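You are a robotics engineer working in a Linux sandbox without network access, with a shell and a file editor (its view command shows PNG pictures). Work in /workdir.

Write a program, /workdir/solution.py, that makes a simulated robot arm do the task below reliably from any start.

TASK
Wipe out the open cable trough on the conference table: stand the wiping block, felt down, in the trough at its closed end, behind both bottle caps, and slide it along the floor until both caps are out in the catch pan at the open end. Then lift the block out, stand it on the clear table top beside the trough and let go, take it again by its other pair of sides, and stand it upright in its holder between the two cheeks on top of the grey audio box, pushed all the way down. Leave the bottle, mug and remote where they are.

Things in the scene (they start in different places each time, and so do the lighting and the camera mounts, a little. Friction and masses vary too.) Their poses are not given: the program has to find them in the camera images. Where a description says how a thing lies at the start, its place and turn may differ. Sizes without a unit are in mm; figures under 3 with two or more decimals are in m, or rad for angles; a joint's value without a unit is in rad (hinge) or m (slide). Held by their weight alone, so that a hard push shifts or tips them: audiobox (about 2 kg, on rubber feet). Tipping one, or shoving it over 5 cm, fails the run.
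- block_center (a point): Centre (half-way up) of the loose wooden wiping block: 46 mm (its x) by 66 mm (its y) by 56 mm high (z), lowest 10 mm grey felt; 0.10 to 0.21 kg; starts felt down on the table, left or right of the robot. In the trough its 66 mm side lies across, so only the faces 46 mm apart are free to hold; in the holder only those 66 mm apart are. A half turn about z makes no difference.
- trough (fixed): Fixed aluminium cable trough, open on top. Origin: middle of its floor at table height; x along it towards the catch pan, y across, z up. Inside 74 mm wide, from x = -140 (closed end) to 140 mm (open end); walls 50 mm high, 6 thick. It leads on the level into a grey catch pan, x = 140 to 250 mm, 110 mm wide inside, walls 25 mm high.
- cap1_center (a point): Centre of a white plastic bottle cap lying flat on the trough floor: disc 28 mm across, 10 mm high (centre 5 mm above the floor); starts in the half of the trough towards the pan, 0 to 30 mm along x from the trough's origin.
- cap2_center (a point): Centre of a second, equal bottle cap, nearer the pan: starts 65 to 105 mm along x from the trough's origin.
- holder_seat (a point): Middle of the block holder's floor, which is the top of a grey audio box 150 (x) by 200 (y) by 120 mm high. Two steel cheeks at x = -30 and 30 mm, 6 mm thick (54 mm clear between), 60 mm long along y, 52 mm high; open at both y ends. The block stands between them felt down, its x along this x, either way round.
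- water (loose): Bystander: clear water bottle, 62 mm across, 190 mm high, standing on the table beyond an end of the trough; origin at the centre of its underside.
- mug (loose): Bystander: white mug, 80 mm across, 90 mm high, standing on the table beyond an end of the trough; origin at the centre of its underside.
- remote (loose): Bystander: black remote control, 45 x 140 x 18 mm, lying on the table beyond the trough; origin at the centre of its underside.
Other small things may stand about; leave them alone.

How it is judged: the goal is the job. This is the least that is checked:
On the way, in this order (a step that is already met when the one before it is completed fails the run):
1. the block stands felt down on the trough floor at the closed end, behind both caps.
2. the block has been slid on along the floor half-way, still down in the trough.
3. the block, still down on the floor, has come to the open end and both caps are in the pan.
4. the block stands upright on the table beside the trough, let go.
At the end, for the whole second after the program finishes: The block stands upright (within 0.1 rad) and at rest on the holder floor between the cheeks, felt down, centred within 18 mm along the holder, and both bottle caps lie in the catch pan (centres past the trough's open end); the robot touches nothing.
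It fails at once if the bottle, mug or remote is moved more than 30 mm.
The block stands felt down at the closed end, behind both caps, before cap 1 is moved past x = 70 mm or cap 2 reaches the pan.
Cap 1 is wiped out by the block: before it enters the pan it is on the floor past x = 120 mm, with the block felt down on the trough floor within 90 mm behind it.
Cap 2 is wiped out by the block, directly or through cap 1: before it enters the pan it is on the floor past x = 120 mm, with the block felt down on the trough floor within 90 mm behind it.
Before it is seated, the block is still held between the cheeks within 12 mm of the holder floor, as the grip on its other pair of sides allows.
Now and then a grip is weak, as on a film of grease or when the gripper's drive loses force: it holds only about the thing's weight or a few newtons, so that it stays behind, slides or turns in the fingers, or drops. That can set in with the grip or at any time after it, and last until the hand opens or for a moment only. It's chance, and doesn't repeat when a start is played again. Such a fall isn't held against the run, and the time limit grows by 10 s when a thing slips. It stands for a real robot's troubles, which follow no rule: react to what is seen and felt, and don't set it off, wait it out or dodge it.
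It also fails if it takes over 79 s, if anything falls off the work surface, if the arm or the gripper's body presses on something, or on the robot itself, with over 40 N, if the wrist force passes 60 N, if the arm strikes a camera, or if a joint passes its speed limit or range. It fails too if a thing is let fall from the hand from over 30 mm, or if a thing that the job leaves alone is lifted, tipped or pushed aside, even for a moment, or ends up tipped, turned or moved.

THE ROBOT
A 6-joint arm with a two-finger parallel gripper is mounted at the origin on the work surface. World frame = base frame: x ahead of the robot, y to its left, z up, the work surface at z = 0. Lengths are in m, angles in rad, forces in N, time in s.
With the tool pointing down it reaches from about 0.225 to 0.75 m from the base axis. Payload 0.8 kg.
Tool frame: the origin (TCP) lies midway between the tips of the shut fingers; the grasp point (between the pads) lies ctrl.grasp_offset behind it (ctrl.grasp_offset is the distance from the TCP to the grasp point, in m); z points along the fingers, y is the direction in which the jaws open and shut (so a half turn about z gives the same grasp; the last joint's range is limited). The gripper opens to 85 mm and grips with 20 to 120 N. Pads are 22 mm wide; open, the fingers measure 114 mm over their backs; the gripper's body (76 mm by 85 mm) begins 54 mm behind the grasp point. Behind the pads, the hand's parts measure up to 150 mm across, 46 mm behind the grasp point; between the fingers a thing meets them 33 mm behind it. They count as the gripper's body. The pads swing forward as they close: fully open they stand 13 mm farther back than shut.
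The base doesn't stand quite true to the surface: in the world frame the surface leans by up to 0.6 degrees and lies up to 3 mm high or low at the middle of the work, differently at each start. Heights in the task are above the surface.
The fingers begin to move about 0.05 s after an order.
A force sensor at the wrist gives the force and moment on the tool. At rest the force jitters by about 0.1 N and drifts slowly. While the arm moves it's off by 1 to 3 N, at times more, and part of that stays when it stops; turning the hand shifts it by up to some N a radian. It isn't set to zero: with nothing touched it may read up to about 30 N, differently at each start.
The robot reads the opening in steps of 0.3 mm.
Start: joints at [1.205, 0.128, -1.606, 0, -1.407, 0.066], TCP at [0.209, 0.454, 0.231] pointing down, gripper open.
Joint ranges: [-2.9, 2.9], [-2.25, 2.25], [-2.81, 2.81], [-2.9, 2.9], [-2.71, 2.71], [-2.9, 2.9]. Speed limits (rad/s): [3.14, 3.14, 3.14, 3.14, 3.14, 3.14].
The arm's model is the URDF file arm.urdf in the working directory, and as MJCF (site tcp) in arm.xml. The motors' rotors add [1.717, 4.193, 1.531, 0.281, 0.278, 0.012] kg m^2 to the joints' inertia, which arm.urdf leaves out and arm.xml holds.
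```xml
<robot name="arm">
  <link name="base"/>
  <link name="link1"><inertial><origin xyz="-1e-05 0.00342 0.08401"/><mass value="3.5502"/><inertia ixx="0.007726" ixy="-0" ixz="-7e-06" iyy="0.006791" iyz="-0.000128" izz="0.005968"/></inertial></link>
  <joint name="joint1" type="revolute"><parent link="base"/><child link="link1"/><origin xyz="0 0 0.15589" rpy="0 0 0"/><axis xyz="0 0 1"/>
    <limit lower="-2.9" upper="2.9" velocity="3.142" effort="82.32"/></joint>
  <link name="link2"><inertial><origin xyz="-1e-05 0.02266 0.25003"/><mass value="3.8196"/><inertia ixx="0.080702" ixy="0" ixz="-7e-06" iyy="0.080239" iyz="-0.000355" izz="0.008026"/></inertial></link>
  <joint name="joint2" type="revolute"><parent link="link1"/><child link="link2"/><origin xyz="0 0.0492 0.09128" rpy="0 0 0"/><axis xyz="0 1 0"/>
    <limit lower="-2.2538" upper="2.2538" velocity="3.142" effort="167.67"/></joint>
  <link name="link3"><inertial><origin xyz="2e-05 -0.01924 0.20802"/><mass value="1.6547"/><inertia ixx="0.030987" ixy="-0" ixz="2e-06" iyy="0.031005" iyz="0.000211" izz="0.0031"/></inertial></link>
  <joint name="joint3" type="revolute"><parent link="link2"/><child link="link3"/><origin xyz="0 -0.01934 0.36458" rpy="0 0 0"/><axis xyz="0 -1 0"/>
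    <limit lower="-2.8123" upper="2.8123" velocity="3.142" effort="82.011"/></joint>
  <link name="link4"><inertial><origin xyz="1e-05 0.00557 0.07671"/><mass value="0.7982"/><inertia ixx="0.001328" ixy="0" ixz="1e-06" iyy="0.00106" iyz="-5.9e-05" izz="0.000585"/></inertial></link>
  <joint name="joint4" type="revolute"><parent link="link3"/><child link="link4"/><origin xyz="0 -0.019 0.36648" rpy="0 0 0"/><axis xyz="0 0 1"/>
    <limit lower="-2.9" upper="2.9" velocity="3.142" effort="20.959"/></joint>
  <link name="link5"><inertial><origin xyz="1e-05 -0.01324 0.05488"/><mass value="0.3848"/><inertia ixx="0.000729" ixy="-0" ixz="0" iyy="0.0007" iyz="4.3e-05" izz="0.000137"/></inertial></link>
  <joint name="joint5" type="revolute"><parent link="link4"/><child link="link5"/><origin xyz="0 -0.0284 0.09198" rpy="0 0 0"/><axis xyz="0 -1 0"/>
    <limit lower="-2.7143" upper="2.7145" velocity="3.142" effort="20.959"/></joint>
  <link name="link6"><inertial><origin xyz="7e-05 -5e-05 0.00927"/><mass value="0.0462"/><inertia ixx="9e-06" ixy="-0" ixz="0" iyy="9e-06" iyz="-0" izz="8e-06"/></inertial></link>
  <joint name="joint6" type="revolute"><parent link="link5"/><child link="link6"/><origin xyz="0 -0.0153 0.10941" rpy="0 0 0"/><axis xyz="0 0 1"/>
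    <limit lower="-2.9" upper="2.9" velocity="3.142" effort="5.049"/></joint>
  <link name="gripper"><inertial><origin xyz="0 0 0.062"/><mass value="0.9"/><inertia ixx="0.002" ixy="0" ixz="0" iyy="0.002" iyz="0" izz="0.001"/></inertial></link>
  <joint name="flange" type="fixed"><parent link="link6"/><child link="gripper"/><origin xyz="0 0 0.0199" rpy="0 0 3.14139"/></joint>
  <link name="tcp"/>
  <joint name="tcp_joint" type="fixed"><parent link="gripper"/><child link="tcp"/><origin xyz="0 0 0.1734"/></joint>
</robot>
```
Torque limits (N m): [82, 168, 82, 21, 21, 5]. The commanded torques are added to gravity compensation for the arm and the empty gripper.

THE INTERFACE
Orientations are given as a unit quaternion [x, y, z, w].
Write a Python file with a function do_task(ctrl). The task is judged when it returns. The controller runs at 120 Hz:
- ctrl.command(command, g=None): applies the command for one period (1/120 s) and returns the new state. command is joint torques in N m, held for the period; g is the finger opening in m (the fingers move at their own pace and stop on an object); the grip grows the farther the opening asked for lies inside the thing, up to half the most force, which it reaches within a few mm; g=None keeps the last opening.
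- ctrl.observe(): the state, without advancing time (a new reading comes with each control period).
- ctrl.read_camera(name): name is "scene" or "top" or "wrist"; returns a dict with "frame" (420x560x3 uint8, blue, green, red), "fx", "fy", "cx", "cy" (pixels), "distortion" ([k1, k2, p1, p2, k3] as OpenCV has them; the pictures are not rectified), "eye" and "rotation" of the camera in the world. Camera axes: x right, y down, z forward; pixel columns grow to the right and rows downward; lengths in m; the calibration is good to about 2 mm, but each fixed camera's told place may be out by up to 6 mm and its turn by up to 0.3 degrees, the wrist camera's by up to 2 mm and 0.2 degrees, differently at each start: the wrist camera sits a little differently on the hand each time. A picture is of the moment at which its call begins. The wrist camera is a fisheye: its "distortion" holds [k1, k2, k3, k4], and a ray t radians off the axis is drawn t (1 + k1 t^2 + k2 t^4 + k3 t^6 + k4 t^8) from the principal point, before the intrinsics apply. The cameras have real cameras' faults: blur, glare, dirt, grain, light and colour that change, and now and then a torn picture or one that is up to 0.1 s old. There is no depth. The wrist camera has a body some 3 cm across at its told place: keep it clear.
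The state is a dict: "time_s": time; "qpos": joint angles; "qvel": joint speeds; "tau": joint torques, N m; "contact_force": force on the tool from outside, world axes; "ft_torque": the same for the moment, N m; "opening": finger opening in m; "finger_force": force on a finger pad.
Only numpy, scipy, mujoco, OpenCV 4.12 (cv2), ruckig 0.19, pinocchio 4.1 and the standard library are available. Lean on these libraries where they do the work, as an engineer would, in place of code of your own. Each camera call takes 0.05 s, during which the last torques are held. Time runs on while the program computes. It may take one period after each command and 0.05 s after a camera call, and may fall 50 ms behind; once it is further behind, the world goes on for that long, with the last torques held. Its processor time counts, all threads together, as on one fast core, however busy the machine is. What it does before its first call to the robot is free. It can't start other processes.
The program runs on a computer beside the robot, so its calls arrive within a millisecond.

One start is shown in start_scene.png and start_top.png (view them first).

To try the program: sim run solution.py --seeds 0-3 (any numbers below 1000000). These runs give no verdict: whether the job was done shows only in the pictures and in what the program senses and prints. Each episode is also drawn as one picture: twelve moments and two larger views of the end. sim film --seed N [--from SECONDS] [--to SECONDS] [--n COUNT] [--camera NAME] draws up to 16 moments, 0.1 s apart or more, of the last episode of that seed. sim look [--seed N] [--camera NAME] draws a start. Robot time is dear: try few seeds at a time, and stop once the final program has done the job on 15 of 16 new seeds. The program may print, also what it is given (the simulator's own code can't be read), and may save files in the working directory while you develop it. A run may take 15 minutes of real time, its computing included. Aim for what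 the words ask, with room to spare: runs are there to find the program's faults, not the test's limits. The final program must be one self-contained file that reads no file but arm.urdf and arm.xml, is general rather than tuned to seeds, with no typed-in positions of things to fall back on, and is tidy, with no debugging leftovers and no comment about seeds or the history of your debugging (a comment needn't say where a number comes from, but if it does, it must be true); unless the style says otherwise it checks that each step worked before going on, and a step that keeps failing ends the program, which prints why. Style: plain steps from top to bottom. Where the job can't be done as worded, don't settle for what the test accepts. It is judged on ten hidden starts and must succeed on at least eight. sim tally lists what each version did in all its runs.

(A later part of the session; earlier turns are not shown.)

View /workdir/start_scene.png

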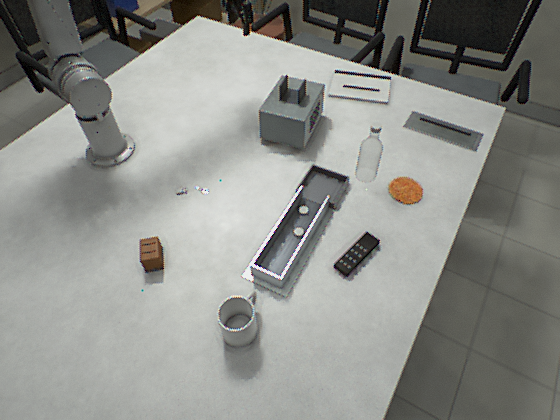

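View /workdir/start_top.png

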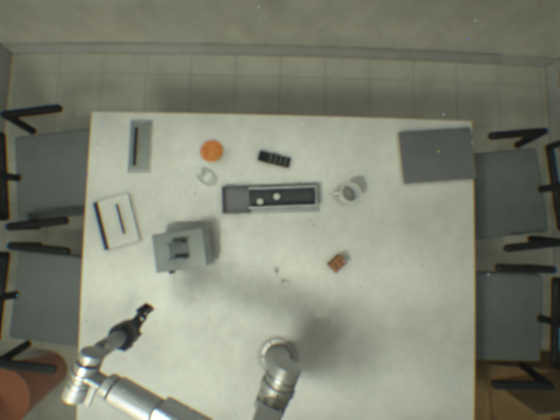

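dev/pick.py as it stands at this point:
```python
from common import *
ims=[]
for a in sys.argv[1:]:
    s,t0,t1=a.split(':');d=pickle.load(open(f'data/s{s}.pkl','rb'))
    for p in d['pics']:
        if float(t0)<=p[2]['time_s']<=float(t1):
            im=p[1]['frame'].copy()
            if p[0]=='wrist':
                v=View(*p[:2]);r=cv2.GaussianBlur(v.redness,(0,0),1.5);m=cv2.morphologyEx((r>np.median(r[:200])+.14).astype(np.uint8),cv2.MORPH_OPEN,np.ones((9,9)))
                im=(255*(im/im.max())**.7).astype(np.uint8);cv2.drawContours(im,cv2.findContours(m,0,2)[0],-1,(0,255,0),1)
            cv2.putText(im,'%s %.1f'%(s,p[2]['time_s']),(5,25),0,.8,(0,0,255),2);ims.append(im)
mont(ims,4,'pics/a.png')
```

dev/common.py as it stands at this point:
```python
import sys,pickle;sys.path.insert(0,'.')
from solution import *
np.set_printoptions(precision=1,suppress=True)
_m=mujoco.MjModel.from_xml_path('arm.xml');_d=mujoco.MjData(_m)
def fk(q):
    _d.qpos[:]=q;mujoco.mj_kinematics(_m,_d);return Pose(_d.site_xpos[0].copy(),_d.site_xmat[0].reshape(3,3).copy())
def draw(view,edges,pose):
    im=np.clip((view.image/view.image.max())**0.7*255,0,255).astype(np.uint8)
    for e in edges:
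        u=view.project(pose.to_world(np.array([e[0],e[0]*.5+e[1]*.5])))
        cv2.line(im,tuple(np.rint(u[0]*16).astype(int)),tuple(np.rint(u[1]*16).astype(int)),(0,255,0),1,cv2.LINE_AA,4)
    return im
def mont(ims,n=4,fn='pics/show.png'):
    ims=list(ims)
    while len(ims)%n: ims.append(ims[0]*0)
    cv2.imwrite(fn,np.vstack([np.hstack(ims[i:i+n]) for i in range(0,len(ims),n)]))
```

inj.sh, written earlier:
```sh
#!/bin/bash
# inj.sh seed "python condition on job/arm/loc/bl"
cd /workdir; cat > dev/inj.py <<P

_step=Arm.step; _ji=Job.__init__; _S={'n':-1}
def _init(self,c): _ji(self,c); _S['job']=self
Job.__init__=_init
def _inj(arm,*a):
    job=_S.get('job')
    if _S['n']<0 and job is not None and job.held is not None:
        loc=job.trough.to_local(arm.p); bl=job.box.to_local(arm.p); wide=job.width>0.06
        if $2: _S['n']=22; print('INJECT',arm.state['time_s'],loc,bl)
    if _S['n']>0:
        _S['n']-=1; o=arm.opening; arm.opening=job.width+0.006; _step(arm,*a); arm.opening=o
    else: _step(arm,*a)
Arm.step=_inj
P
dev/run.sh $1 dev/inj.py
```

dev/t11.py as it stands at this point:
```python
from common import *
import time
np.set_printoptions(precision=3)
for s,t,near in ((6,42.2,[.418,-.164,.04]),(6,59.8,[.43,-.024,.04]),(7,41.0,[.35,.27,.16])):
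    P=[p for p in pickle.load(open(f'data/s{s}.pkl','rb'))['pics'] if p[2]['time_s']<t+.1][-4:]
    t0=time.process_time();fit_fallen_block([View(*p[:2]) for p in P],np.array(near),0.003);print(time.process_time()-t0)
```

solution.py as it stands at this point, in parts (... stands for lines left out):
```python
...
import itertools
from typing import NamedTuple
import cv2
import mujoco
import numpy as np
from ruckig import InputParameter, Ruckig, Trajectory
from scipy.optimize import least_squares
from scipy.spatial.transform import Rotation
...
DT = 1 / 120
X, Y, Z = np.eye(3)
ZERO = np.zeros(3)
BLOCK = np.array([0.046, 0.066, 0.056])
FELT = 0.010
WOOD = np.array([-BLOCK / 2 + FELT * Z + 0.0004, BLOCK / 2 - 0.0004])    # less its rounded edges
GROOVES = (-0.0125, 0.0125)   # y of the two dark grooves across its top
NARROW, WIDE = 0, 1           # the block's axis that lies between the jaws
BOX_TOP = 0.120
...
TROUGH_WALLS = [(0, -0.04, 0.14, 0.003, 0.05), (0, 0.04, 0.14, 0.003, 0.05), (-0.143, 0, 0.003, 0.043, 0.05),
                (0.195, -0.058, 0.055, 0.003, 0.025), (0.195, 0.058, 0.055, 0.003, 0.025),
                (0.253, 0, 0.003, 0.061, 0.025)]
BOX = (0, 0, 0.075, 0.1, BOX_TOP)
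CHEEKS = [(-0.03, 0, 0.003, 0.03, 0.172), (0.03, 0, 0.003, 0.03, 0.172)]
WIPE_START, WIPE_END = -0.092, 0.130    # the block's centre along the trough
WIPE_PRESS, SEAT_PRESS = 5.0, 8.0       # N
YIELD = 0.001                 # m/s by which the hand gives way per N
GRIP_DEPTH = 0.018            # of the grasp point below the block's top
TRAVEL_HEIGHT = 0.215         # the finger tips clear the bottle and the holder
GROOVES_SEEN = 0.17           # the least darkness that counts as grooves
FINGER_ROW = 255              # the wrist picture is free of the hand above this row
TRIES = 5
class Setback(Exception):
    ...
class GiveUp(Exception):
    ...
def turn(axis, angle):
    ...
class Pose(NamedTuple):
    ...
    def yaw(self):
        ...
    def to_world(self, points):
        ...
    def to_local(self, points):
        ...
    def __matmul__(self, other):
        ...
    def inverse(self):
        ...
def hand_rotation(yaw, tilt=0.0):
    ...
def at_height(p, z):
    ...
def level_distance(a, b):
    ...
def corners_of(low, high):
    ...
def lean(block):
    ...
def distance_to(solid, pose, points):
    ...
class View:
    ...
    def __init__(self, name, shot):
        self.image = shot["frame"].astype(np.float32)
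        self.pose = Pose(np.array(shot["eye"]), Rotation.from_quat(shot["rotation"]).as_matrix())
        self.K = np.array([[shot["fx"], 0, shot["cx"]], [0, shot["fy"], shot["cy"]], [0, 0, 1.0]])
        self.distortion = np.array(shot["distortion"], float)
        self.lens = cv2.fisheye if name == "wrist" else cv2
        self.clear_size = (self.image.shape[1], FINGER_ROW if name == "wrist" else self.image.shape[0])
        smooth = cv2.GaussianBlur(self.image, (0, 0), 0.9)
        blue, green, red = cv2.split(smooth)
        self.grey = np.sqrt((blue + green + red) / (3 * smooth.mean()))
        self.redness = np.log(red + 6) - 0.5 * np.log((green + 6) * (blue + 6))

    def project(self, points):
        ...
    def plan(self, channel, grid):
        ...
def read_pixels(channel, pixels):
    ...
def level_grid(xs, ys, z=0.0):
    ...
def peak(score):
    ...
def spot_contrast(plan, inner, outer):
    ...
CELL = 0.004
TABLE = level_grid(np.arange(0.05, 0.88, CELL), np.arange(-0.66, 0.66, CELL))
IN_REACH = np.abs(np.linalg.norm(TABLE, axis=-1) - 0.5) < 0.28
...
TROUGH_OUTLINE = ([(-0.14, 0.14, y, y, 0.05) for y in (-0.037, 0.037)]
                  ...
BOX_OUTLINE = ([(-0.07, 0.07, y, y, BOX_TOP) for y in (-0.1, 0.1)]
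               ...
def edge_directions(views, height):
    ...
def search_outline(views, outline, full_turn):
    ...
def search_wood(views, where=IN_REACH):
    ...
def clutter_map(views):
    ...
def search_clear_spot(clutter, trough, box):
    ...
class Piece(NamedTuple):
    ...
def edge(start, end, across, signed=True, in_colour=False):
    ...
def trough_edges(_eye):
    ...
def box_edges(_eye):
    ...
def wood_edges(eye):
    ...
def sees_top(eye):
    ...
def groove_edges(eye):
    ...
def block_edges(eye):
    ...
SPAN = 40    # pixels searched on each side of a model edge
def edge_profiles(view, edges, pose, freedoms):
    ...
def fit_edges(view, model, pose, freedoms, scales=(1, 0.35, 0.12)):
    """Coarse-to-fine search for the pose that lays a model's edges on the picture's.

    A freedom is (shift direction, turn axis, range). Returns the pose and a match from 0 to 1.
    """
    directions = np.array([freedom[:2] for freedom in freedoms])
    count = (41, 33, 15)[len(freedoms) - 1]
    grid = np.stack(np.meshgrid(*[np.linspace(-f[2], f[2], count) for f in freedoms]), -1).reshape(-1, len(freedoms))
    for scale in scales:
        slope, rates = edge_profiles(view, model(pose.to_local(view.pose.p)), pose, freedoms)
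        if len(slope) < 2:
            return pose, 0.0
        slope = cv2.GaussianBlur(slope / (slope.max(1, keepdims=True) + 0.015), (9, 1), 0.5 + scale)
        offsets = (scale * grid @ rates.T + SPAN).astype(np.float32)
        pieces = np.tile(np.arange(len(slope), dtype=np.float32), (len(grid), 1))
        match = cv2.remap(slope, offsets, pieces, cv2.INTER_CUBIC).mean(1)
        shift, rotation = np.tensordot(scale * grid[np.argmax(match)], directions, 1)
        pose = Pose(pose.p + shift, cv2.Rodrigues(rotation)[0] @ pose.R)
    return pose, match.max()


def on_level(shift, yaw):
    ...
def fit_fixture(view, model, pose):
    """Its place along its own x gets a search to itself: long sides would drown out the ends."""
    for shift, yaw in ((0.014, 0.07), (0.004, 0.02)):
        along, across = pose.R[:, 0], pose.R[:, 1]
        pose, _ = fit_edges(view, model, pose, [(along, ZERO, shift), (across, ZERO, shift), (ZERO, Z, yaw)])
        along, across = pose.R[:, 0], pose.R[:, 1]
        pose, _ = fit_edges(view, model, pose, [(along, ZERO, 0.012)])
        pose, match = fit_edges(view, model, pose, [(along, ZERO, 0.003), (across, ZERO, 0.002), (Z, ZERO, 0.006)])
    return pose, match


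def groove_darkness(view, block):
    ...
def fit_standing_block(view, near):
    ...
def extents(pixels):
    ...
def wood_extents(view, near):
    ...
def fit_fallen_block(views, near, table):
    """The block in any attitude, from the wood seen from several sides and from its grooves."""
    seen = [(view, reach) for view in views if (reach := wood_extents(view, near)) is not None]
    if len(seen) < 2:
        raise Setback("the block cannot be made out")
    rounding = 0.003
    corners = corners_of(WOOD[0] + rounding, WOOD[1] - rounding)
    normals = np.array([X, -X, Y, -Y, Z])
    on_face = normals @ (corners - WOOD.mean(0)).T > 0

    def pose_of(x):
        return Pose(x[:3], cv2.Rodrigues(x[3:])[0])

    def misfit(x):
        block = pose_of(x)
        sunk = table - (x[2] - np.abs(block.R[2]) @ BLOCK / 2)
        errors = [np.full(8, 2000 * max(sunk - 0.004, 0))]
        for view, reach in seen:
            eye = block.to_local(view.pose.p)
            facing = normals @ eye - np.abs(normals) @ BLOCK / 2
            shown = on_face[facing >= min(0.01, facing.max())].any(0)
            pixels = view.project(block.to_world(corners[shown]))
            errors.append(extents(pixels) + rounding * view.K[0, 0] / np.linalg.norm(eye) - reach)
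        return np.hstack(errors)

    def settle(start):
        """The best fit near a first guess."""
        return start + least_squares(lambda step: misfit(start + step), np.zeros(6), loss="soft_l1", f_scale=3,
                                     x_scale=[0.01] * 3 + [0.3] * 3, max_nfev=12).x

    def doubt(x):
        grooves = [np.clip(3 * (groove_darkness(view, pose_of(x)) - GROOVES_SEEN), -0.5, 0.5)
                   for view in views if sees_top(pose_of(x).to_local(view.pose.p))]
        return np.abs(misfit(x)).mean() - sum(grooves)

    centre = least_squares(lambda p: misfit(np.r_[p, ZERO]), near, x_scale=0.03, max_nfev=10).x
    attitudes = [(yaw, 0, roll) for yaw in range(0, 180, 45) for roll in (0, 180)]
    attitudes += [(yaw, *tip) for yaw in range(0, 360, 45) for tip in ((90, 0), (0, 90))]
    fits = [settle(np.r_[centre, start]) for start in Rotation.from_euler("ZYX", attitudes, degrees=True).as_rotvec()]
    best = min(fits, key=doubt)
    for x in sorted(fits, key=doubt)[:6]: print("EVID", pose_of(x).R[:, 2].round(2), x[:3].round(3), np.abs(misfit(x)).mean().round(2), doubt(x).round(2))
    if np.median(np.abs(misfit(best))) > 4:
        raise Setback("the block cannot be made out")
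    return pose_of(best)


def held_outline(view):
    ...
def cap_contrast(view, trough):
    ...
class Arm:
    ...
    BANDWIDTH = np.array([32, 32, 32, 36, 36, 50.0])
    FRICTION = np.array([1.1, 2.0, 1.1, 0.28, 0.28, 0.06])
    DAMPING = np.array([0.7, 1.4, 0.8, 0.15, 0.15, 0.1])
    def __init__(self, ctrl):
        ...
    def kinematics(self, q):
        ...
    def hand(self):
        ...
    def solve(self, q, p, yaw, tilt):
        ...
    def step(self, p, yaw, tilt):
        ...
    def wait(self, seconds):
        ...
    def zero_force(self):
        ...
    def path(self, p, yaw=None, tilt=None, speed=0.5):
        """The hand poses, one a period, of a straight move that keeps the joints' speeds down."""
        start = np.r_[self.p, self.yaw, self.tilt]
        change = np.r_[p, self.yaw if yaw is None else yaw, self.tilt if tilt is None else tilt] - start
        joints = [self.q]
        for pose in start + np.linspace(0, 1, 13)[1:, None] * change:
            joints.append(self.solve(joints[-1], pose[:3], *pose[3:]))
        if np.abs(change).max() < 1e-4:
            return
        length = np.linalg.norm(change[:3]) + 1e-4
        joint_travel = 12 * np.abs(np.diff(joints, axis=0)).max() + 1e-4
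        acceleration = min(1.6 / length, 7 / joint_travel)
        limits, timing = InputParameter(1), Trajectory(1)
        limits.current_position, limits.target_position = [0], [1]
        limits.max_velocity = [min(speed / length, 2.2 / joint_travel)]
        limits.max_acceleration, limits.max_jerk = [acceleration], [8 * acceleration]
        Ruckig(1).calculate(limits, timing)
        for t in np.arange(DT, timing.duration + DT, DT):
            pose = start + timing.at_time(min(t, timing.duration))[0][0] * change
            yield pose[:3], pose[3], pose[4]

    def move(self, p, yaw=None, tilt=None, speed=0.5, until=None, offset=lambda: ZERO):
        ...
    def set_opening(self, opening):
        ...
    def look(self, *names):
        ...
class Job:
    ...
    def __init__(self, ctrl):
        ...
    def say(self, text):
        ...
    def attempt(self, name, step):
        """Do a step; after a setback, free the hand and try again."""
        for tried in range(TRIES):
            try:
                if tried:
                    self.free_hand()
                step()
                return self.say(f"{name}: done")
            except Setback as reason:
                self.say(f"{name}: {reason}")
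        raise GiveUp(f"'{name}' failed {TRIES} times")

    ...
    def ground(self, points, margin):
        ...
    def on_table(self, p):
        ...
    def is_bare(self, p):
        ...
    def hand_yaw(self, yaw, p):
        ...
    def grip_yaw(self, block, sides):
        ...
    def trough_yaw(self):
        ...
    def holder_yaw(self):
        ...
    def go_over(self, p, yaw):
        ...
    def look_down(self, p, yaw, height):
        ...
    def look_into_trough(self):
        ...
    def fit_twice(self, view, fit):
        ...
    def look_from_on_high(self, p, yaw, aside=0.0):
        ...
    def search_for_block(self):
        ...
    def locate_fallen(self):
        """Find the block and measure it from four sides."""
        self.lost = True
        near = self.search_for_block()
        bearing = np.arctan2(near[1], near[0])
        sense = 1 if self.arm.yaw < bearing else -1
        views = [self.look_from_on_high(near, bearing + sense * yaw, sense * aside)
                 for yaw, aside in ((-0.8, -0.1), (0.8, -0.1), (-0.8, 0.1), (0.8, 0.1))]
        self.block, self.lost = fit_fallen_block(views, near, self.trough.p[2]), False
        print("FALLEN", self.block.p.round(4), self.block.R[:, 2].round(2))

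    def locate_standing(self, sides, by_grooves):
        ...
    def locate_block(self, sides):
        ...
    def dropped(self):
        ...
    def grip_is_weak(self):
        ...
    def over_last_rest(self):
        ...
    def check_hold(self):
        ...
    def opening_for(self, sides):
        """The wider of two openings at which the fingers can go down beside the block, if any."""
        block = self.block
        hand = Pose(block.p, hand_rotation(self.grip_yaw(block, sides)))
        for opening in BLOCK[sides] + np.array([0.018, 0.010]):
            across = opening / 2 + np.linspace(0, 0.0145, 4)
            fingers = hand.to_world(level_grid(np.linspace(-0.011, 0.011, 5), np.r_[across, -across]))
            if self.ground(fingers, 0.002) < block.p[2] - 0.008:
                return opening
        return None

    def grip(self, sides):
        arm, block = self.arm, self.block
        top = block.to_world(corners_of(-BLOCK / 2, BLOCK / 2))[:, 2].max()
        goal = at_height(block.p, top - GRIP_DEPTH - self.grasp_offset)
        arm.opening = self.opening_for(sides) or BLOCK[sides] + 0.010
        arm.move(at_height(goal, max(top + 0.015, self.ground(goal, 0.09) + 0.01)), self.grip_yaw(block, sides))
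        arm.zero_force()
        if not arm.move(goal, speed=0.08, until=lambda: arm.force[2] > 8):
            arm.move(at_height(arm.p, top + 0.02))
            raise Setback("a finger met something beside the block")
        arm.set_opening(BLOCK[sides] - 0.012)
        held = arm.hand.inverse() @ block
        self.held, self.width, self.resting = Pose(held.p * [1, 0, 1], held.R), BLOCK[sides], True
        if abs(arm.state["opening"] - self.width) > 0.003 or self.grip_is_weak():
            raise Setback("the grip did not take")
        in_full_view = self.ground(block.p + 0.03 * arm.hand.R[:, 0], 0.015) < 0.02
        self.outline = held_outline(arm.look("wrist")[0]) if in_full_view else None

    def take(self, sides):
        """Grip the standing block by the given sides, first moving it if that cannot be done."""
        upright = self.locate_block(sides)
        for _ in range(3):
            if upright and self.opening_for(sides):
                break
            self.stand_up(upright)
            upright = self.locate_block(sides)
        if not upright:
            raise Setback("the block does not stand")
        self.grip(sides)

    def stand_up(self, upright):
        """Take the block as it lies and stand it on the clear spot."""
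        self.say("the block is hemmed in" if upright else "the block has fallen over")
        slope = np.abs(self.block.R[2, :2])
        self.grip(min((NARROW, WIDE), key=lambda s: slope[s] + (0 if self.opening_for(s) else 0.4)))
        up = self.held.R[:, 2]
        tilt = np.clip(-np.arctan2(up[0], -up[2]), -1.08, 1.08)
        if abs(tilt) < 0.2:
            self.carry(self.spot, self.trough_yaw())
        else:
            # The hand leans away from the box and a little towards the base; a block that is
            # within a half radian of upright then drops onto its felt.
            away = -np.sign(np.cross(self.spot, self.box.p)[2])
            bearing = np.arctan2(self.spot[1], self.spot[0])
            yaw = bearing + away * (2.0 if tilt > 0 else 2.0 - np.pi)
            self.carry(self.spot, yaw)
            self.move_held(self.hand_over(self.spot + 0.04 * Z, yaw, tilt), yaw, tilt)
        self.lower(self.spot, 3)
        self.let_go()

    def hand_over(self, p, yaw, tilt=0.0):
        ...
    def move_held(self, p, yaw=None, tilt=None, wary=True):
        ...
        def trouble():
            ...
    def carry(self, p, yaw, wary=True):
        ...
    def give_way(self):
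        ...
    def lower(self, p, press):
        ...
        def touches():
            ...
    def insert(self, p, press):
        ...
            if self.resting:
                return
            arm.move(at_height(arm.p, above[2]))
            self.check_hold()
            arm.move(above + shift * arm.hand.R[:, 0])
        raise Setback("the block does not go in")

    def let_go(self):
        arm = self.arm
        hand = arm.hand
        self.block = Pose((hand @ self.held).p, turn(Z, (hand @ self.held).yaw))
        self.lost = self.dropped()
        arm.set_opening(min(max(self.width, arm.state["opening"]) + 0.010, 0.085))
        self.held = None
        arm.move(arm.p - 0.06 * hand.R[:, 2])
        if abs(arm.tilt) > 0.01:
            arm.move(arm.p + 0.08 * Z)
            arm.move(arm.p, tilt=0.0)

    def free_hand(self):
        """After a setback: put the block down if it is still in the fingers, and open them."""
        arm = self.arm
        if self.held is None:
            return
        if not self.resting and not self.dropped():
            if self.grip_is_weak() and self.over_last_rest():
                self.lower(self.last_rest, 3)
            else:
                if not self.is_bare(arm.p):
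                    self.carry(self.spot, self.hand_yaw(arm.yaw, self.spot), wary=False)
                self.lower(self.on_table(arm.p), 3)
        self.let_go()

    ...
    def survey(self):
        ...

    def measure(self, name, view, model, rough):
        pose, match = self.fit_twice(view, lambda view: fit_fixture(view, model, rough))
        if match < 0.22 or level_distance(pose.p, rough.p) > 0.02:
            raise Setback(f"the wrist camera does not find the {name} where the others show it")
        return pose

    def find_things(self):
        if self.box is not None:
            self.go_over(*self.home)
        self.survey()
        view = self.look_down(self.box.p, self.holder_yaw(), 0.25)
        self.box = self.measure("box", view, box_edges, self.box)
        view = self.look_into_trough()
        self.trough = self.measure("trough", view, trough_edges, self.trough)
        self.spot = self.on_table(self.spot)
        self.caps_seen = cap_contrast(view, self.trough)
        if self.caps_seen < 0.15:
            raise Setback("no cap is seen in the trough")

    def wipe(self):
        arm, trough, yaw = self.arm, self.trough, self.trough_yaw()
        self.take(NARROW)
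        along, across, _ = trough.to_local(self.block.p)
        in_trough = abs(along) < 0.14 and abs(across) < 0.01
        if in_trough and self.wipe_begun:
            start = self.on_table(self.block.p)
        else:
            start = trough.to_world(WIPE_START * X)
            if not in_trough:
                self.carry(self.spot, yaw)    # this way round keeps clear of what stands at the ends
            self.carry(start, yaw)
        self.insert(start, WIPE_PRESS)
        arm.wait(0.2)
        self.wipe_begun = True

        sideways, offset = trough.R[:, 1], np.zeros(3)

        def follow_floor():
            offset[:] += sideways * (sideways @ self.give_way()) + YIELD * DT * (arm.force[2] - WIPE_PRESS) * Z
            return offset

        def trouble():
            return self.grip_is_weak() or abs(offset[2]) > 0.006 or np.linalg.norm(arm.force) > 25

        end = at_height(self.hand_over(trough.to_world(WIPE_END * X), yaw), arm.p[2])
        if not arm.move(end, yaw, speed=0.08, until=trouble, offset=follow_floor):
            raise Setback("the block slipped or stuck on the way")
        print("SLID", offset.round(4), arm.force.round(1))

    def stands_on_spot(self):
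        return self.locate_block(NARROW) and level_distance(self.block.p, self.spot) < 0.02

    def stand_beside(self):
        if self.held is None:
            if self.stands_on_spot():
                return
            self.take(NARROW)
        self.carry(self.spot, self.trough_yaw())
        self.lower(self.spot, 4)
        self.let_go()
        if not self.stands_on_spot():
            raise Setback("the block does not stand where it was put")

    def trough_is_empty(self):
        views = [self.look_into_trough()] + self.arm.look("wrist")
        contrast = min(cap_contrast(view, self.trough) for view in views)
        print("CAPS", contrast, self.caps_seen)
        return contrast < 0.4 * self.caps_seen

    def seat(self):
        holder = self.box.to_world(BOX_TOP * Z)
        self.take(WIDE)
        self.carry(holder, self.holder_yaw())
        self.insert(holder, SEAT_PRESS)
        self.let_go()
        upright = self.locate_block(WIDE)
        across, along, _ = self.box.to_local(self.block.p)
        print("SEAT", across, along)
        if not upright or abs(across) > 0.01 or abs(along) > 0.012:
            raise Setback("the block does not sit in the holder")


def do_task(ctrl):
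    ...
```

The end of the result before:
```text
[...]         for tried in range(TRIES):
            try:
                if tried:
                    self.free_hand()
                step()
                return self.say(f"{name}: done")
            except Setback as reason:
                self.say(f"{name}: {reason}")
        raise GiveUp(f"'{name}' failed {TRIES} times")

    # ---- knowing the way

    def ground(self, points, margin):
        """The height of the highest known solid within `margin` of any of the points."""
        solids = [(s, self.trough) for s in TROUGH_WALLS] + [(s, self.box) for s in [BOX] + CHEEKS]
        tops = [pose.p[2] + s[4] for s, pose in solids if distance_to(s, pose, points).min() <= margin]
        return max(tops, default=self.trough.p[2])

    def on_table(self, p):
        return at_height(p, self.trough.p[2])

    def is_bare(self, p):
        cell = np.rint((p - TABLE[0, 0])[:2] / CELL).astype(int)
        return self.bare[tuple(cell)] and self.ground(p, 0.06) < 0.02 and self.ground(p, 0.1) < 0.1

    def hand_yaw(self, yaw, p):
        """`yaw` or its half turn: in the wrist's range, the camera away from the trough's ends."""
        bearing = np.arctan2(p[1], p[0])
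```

```bash
cd /workdir; python - <<'E'
s=open('solution.py').read()
def rep(a,b):
    global s
    assert s.count(a)==1,a
    s=s.replace(a,b)
rep('''        hand = arm.hand
        self.block = Pose((hand @ self.held).p, turn(Z, (hand @ self.held).yaw))
        self.lost = self.dropped()
''','''        hand = arm.hand
        block = hand @ self.held
        self.block = Pose(block.p, turn(Z, block.yaw))
        if not self.resting and self.dropped():
            if self.over_last_rest():
                self.block = Pose(self.last_rest + BLOCK[2] / 2 * Z, self.block.R)
            else:
                self.lost = True
''')
rep('''            if self.grip_is_weak() and self.over_last_rest():
''','''            from_open_table = self.ground(self.last_rest, 0.04) < 0.02
            if self.over_last_rest() and (from_open_table or self.grip_is_weak()):
''')
rep('''        arm.move(at_height(goal, max(top + 0.015, self.ground(goal, 0.09) + 0.01)), self.grip_yaw(block, sides))
''','''        self.go_over(at_height(goal, max(top + 0.015, self.ground(goal, 0.09) + 0.03)), self.grip_yaw(block, sides))
''')
rep('''        for opening in BLOCK[sides] + np.array''','''        body = hand.to_world(level_grid(np.linspace(-0.04, 0.04, 5), np.linspace(-0.07, 0.07, 9)))
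        if self.ground(body, 0.003) > block.p[2] + 0.05:
            return None
        for opening in BLOCK[sides] + np.array''')
rep('at which the fingers can go down beside the block, if any','at which the hand can go down over the block, if any')
rep("self.held, self.width, self.resting = Pose(held.p * [1, 0, 1], held.R), BLOCK[sides], True",
    "self.held, self.width = Pose(held.p * [1, 0, 1], held.R), BLOCK[sides]\n        self.resting, self.last_rest = True, at_height(block.p, 2 * block.p[2] - top)")
open('solution.py','w').write(s)
E
(dev/inj.sh 18 "not wide and job.wipe_begun and loc[0]>0.03"; dev/inj.sh 19 "not wide and job.wipe_begun and abs(loc[1])>0.012") | grep -v -E "^    (FIT|HOLD|ROUGH|REC|GROO)"
```

```text
seed 18: ran (46.98 s, 0.72 s of it while the program computed)
  peaks (forces smoothed over 0.04 s; joint_speed as a share of its limit): {'wrist_N': 13.21, 'joint_speed': 0.69}
  printed:
      4.6 s  find the things: done
    DOWN 0.0023 [-0.5 -0.1  4.6]
    INJECT 17.0083 [0.0303 0.0002 0.0224] [-0.2399  0.4167  0.0226]
     17.1 s  wipe the trough: the block slipped or stuck on the way
    DOWN -0.0006 [-0.4  0.3  5.9]
     21.7 s  wipe the trough: the block slipped or stuck on the way
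    DOWN -0.0006 [-0.4  0.2  5.1]
    SLID [ 0.     -0.      0.0009] [-0.7 -1.1  4.7]
     27.7 s  wipe the trough: done
    DOWN -0.0015 [-0.2 -0.4  3.3]
     33.2 s  stand the block beside it: done
    CAPS 0.009727478 0.69637454
    DOWN 0.001 [-2.3 -0.6 10.1]
    SEAT -0.0012104824506428931 0.00014970040061334513
     45.5 s  seat the block: done
seed 18 drawn, picture: /workdir/pics/film_35_18.png
1 run
seed 19: stopped at 89.00 s: out of time (89.0 s, 2.27 s of it while the program computed)
  peaks (forces smoothed over 0.04 s; joint_speed as a share of its limit): {'wrist_N': 6.38, 'joint_speed': 0.68}
  printed:
      4.5 s  find the things: done
    DOWN 0.0075 [-1.1 -0.2  5.6]
    SLID [ 0.     -0.      0.0017] [ 0.  -0.7  4.9]
     19.1 s  wipe the trough: done
    INJECT 20.0167 [0.1218 0.012  0.0896] [ 0.1531 -0.3012  0.0864]
     20.4 s  stand the block beside it: the block has left the fingers
    SEARCH [(array([ 0.526, -0.036,  0.04 ]), np.float32(0.67)), (array([ 0.51 , -0.028,  0.04 ]), np.float32(0.39))]
    EVID [-0.94  0.33  0.05] [ 0.53  -0.044  0.035] 1.19 1.19
    EVID [ 0.94 -0.32 -0.12] [ 0.519 -0.04   0.037] 1.86 1.86
    EVID [ 0.93 -0.34 -0.13] [ 0.519 -0.039  0.037] 1.89 1.89
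    EVID [ 0.31  0.95 -0.01] [ 0.523 -0.046  0.036] 1.98 1.98
    EVID [ 0.31  0.95 -0.01] [ 0.523 -0.046  0.036] 1.98 1.98
    EVID [-0.94  0.32  0.09] [ 0.53  -0.043  0.036] 1.64 2.08
    FALLEN [ 0.5305 -0.0437  0.0347] [-0.94  0.33  0.05]
    SEARCH [(array([ 0.53 , -0.036,  0.04 ]), np.float32(0.66)), (array([ 0.51 , -0.024,  0.04 ]), np.float32(0.39))]
    EVID [-0.94  0.33  0.05] [ 0.53  -0.044  0.035] 1.34 1.34
    EVID [-0.94  0.32  0.1 ] [ 0.53  -0.043  0.036] 1.81 1.81
    EVID [ 0.94 -0.32 -0.12] [ 0.519 -0.04   0.037] 2.03 2.03
    EVID [ 0.93 -0.34 -0.14] [ 0.519 -0.039  0.037] 2.07 2.07
    EVID [ 0.31  0.95 -0.01] [ 0.523 -0.046  0.036] 2.19 2.19
    EVID [ 0.31  0.95 -0.01] [ 0.523 -0.046  0.036] 2.19 2.19
    FALLEN [ 0.5304 -0.0436  0.0349] [-0.94  0.33  0.05]
     36.1 s  the block has fallen over
     39.5 s  stand the block beside it: the block has shifted in the fingers
    DOWN -0.0003 [-0.  -0.1  1.4]
    SEARCH [(array([ 0.522, -0.036,  0.04 ]), np.float32(0.68)), (array([ 0.51 , -0.028,  0.04 ]), np.float32(0.39))]
    EVID [ 0.95 -0.3  -0.13] [ 0.519 -0.04   0.037] 1.92 1.92
    EVID [ 0.93 -0.32 -0.17] [ 0.519 -0.04   0.037] 1.96 1.96
    EVID [ 0.29  0.96 -0.01] [ 0.523 -0.047  0.036] 1.99 1.99
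    EVID [ 0.29  0.96 -0.01] [ 0.523 -0.047  0.036] 1.99 1.99
    EVID [-0.91  0.4   0.09] [ 0.529 -0.044  0.035] 1.64 2.08
    EVID [-0.95  0.31  0.1 ] [ 0.529 -0.043  0.036] 1.69 2.13
    FALLEN [ 0.5189 -0.0402  0.037 ] [ 0.95 -0.3  -0.13]
    SEARCH [(array([ 0.526, -0.036,  0.04 ]), np.float32(0.69)), (array([ 0.51 , -0.028,  0.04 ]), np.float32(0.4))]
    EVID [-0.95  0.32  0.05] [ 0.53  -0.044  0.035] 1.29 1.29
    EVID [ 0.94 -0.31 -0.11] [ 0.519 -0.04   0.037] 1.94 1.94
    EVID [ 0.94 -0.31 -0.11] [ 0.519 -0.04   0.037] 1.94 1.94
    EVID [ 0.3   0.96 -0.01] [ 0.523 -0.047  0.036] 2.06 2.06
    EVID [ 0.3   0.96 -0.01] [ 0.523 -0.047  0.036] 2.06 2.06
    EVID [-0.95  0.31  0.09] [ 0.53  -0.044  0.036] 1.7 2.16
    FALLEN [ 0.5305 -0.0443  0.0348] [-0.95  0.32  0.05]
     57.4 s  the block has fallen over
     60.8 s  stand the block beside it: the block has shifted in the fingers
    DOWN -0.0001 [0.1 0.  1.3]
    SEARCH [(array([ 0.53 , -0.036,  0.04 ]), np.float32(0.68)), (array([ 0.51 , -0.028,  0.04 ]), np.float32(0.39))]
    EVID [-0.95  0.3   0.04] [ 0.53  -0.045  0.035] 1.24 1.24
    EVID [-0.95  0.31  0.08] [ 0.53  -0.044  0.036] 1.76 1.76
    EVID [ 0.95 -0.3  -0.12] [ 0.519 -0.041  0.037] 1.92 1.92
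    EVID [ 0.95 -0.3  -0.12] [ 0.519 -0.041  0.037] 1.92 1.92
    EVID [ 0.29  0.96 -0.01] [ 0.523 -0.047  0.036] 2.1 2.1
    EVID [ 0.29  0.96 -0.01] [ 0.523 -0.047  0.036] 2.1 2.1
    FALLEN [ 0.5305 -0.0446  0.0349] [-0.95  0.3   0.04]
    SEARCH [(array([ 0.53, -0.04,  0.04]), np.float32(0.65)), (array([ 0.51 , -0.028,  0.04 ]), np.float32(0.4))]
    EVID [-0.95  0.32  0.04] [ 0.531 -0.045  0.035] 1.42 1.42
    EVID [-0.95  0.31  0.1 ] [ 0.529 -0.044  0.036] 1.9 1.9
    EVID [ 0.94 -0.31 -0.12] [ 0.519 -0.041  0.037] 2.05 2.05
    EVID [ 0.95 -0.29 -0.14] [ 0.519 -0.041  0.037] 2.06 2.06
    EVID [ 0.29  0.96 -0.01] [ 0.523 -0.047  0.037] 2.27 2.27
    EVID [ 0.29  0.96 -0.01] [ 0.523 -0.047  0.037] 2.27 2.27
    FALLEN [ 0.5306 -0.0448  0.0346] [-0.95  0.32  0.04]
     78.8 s  the block has fallen over
     82.2 s  stand the block beside it: the block has shifted in the fingers
    DOWN 0.0002 [-0.1  0.1  1.8]
    SEARCH [(array([ 0.522, -0.04 ,  0.04 ]), np.float32(0.61)), (array([ 0.51 , -0.028,  0.04 ]), np.float32(0.4))]
seed 19 drawn, picture: /workdir/pics/film_36_19.png
1 run
```

```bash
cd /workdir; python dev/pick.py 19:31:40; grep HOLD dev/last.txt
```

View /workdir/pics/a.png

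```text
    HOLD [0.96 0.98]
    HOLD [0.9  0.92]
    HOLD [0.83 0.91]
    HOLD [0.85 0.95]
    HOLD [0.21 0.96]
    HOLD [0.23 0.96]
    HOLD [0.22 0.95]
    HOLD [0.26 0.95]
    HOLD [0.26 0.94]
    HOLD [0.27 0.94]
```

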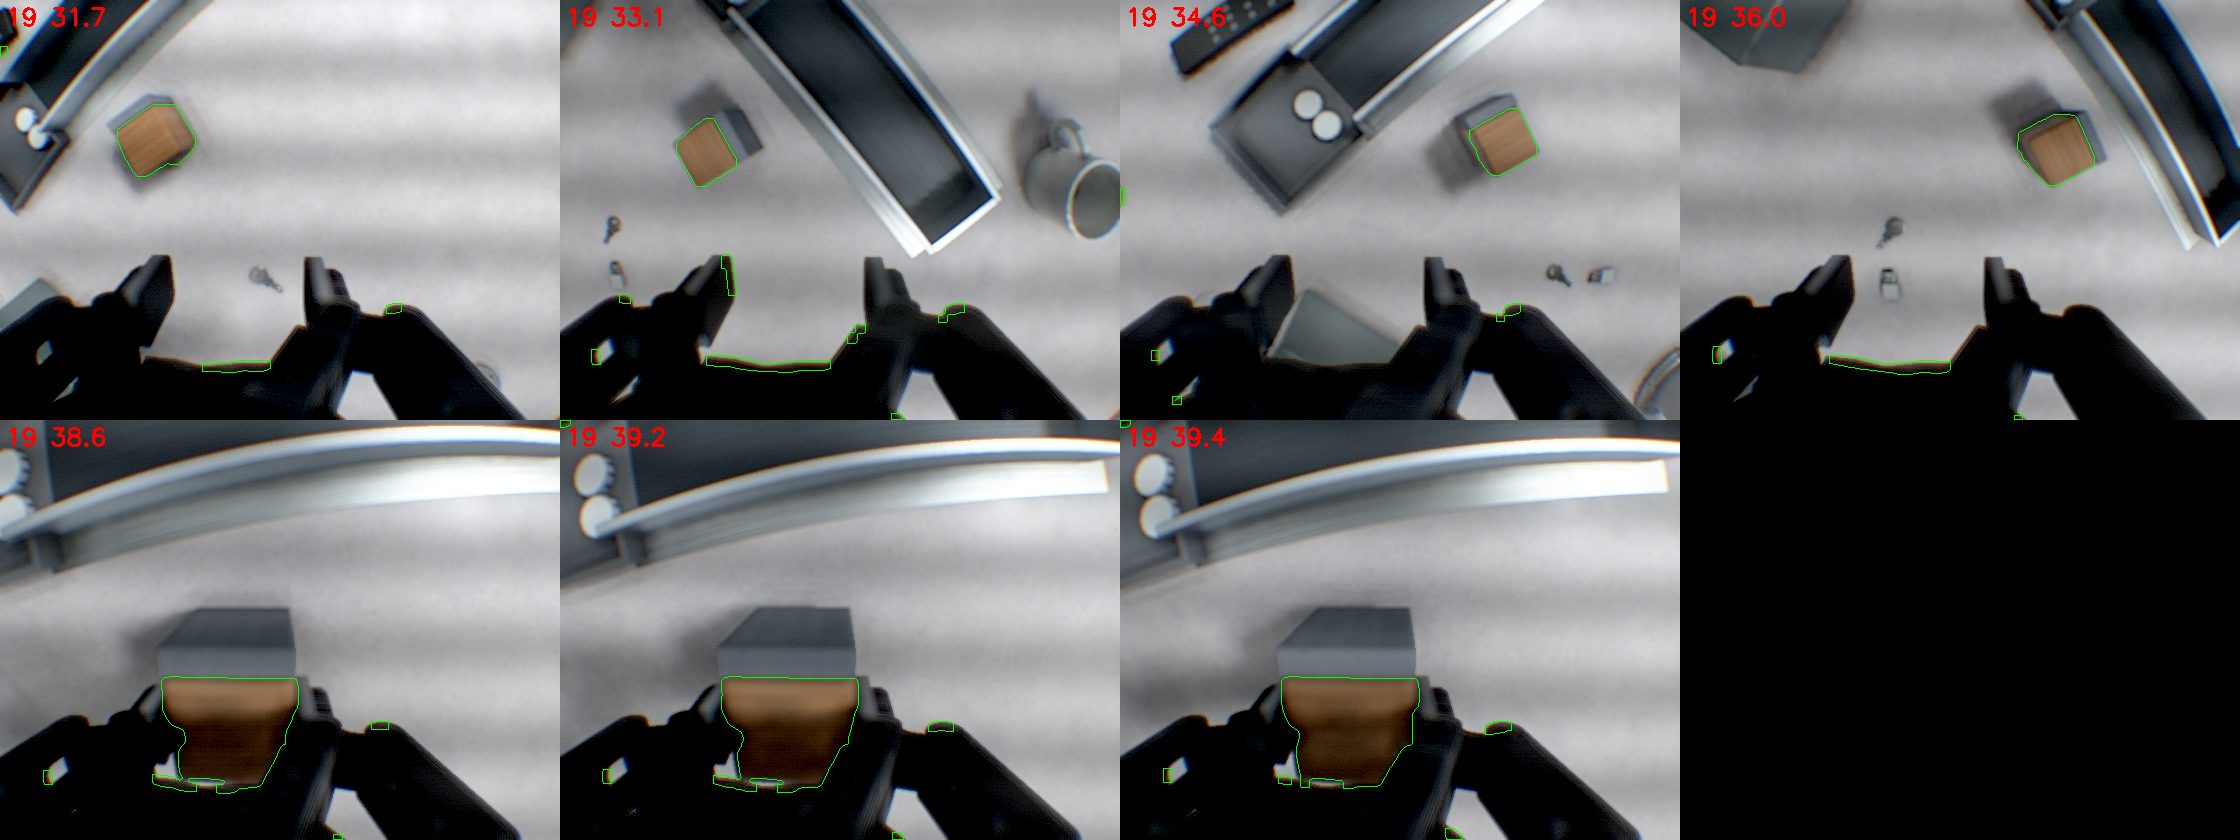

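```bash
cd /workdir; python - <<'E'
import re
s=open('solution.py').read()
def rep(a,b):
    global s
    assert s.count(a)==1,a
    s=s.replace(a,b)
def cut(a,b,new):
    global s
    i=s.index(a);j=s.index(b,i);s=s[:i]+new+s[j:]
rep("in_full_view = self.ground(","in_full_view = lean(block) < 0.05 and self.ground(")
cut("    def take(self","    def stand_up",'''    def make_ready(self, sides):
        """Find the block, and move it if it does not stand with the given sides free."""
        for _ in range(4):
            upright = self.locate_block(sides)
            if upright and self.opening_for(sides):
                return
            self.stand_up(upright)
        raise Setback("the block does not stand free")

''')
rep("        self.take(NARROW)\n        along,","        self.make_ready(NARROW)\n        self.grip(NARROW)\n        along,")
rep("        self.take(WIDE)\n","        self.make_ready(WIDE)\n        self.grip(WIDE)\n")
cut("    def stands_on_spot","    def trough_is_empty",'''    def stand_beside(self):
        if self.held is None:
            self.make_ready(NARROW)
            if level_distance(self.block.p, self.spot) < 0.03:
                return
            self.grip(NARROW)
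        self.carry(self.spot, self.trough_yaw())
        self.lower(self.spot, 4)
        self.let_go()
        if not self.locate_block(NARROW) or level_distance(self.block.p, self.spot) > 0.03:
            raise Setback("the block does not stand where it was put")

''')
rep("((-0.8, -0.1), (0.8, -0.1), (-0.8, 0.1), (0.8, 0.1))","((-0.8, -0.1), (-0.8, 0.1), (0.8, -0.1), (0.8, 0.1))")
cut("    fits = [settle(","    if np.median(np.abs(misfit(best)))",'''    starts = Rotation.from_euler("ZYX", attitudes, degrees=True).as_rotvec()
    wood = pose_of(min((settle(np.r_[centre, start]) for start in starts), key=doubt)) @ Pose(WOOD.mean(0), np.eye(3))
    # The wood is square about its y, so the felt may be on any of four sides.
    turned = [wood @ Pose(ZERO, turn(Y, k * np.pi / 2)) @ Pose(-WOOD.mean(0), np.eye(3)) for k in range(4)]
    best = min((settle(np.r_[block.p, Rotation.from_matrix(block.R).as_rotvec()]) for block in turned), key=doubt)
''')
s=re.sub(r'\n *print\("[A-Z]+", .*','',s)
rep('''        if lean''' if False else '''        self.say("the block is hemmed in"''','''        self.say("the block is hemmed in"''')
rep('''    count = (41, 33, 15)[len(freedoms) - 1]
    grid = np.stack(np.meshgrid(*[np.linspace(-f[2], f[2], count) for f in freedoms]), -1).reshape(-1, len(freedoms))
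    for scale in scales:''','''    steps = [np.linspace(-reach, reach, 41 if len(freedoms) == 1 else 15) for _, _, reach in freedoms]
    grid = np.stack(np.meshgrid(*steps), -1).reshape(-1, len(freedoms))
    for scale in scales:''')
rep('"""Its place along its own x gets a search to itself: long sides would drown out the ends."""',
    '"""The trough or the box. Its x is also searched alone, as long sides drown out the ends."""')
rep("        self.image = shot[\"frame\"].astype(np.float32)\n","        self.image = shot[\"frame\"].astype(np.float32)\n")
rep('''                return self.say(f"{name}: done")
''','''                self.say(f"{name}: done")
                return
''')
rep("        contrast = min(cap_contrast(view, self.trough) for view in views)\n        return contrast <","        return min(cap_contrast(view, self.trough) for view in views) <")
rep('''        joints = [self.q]
        for pose in start + np.linspace(0, 1, 13)[1:, None] * change:
            joints.append(self.solve(joints[-1], pose[:3], *pose[3:]))
        if np.abs(change).max() < 1e-4:
            return
''','''        if np.abs(change).max() < 1e-4:
            return
        joints = [self.q]
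        for pose in start + np.linspace(0, 1, 13)[1:, None] * change:
            joints.append(self.solve(joints[-1], pose[:3], *pose[3:]))
''')
rep("    def wipe(self):\n",'    def wipe(self):\n        """Stand the block at the closed end and slide it to the open end, pressing lightly."""\n')
rep("    def stand_beside(self):\n",'    def stand_beside(self):\n        """Lift the block out, stand it on the clear spot and let go."""\n')
rep("    def seat(self):\n",'    def seat(self):\n        """Take the block by its other sides, push it down into the holder and let go."""\n')
rep("    def find_things(self):\n",'    def find_things(self):\n        """Survey the table, then measure the holder and the trough from close by."""\n')
rep("    def grip(self, sides):\n",'    def grip(self, sides):\n        """Go down over the block as it was last measured, and close on it."""\n')
rep("    def let_go(self):\n",'    def let_go(self):\n        """Open the fingers, note where the block should be, and draw the hand back."""\n')
open('solution.py','w').write(s)
E
grep -n "print" solution.py; awk 'length>120' solution.py; python - <<'E'
import sys;sys.path.insert(0,'dev')
from common import *
np.set_printoptions(precision=3)
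for s,t,near in ((6,42.2,[.418,-.164,.04]),(6,59.8,[.43,-.024,.04]),(7,41.0,[.35,.27,.16]),(19,36.1,[.53,-.036,.04]),(19,49.6,[.522,-.036,.04]),(19,57.4,[.526,-.036,.04]),(12,46.5,[.506,-.29,.16])):
    P=[p for p in pickle.load(open(f'data/s{s}.pkl','rb'))['pics'] if p[2]['time_s']<t+.1 and p[0]=='wrist' and fk(p[2]['qpos']).p[2]>.2 and abs(fk(p[2]['qpos']).p[2]-.26)>.01][-4:]
    b=fit_fallen_block([View(*p[:2]) for p in P],np.array(near),0.003);print(s,[round(p[2]['time_s'],1) for p in P],b.p,b.R[:,2])
E
dev/inj.sh 19 "not wide and job.wipe_begun and abs(loc[1])>0.012"
```

```text
104:    """Level distance from a solid's footprint."""
611:        print(f"{self.arm.state['time_s']:5.1f} s  {text}")
6 [37.7, 39.1, 40.7, 42.1] [ 0.383 -0.145  0.029] [-0.071  0.01  -0.997]
6 [55.3, 56.7, 58.3, 59.7] [ 0.426 -0.015  0.039] [ 0.212 -0.977 -0.018]
7 [36.5, 38.0, 39.5, 41.0] [0.355 0.269 0.147] [-0.49  -0.871 -0.032]
19 [31.7, 33.1, 34.6, 36.0] [ 0.53  -0.044  0.035] [-0.932  0.356  0.065]
19 [44.9, 46.4, 47.9, 49.3] [ 0.519 -0.04   0.037] [ 0.945 -0.297 -0.135]
19 [53.0, 54.4, 56.0, 57.4] [ 0.53  -0.044  0.035] [-0.932  0.358  0.063]
12 [40.5, 42.0, 43.5, 44.9] [ 0.505 -0.298  0.156] [-0.052 -0.011  0.999]
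seed 19: ran (51.99 s, 0.99 s of it while the program computed)
  peaks (forces smoothed over 0.04 s; joint_speed as a share of its limit): {'wrist_N': 9.26, 'joint_speed': 0.69}
  printed:
      4.5 s  find the things: done
     19.4 s  wipe the trough: done
    INJECT 20.3917 [0.1218 0.012  0.0896] [ 0.1532 -0.3012  0.0865]
     20.8 s  stand the block beside it: the block has left the fingers
     27.7 s  the block has fallen over
     38.6 s  stand the block beside it: done
     50.5 s  seat the block: done
    REC r139720
seed 19 drawn, picture: /workdir/pics/film_37_19.png
1 run
```

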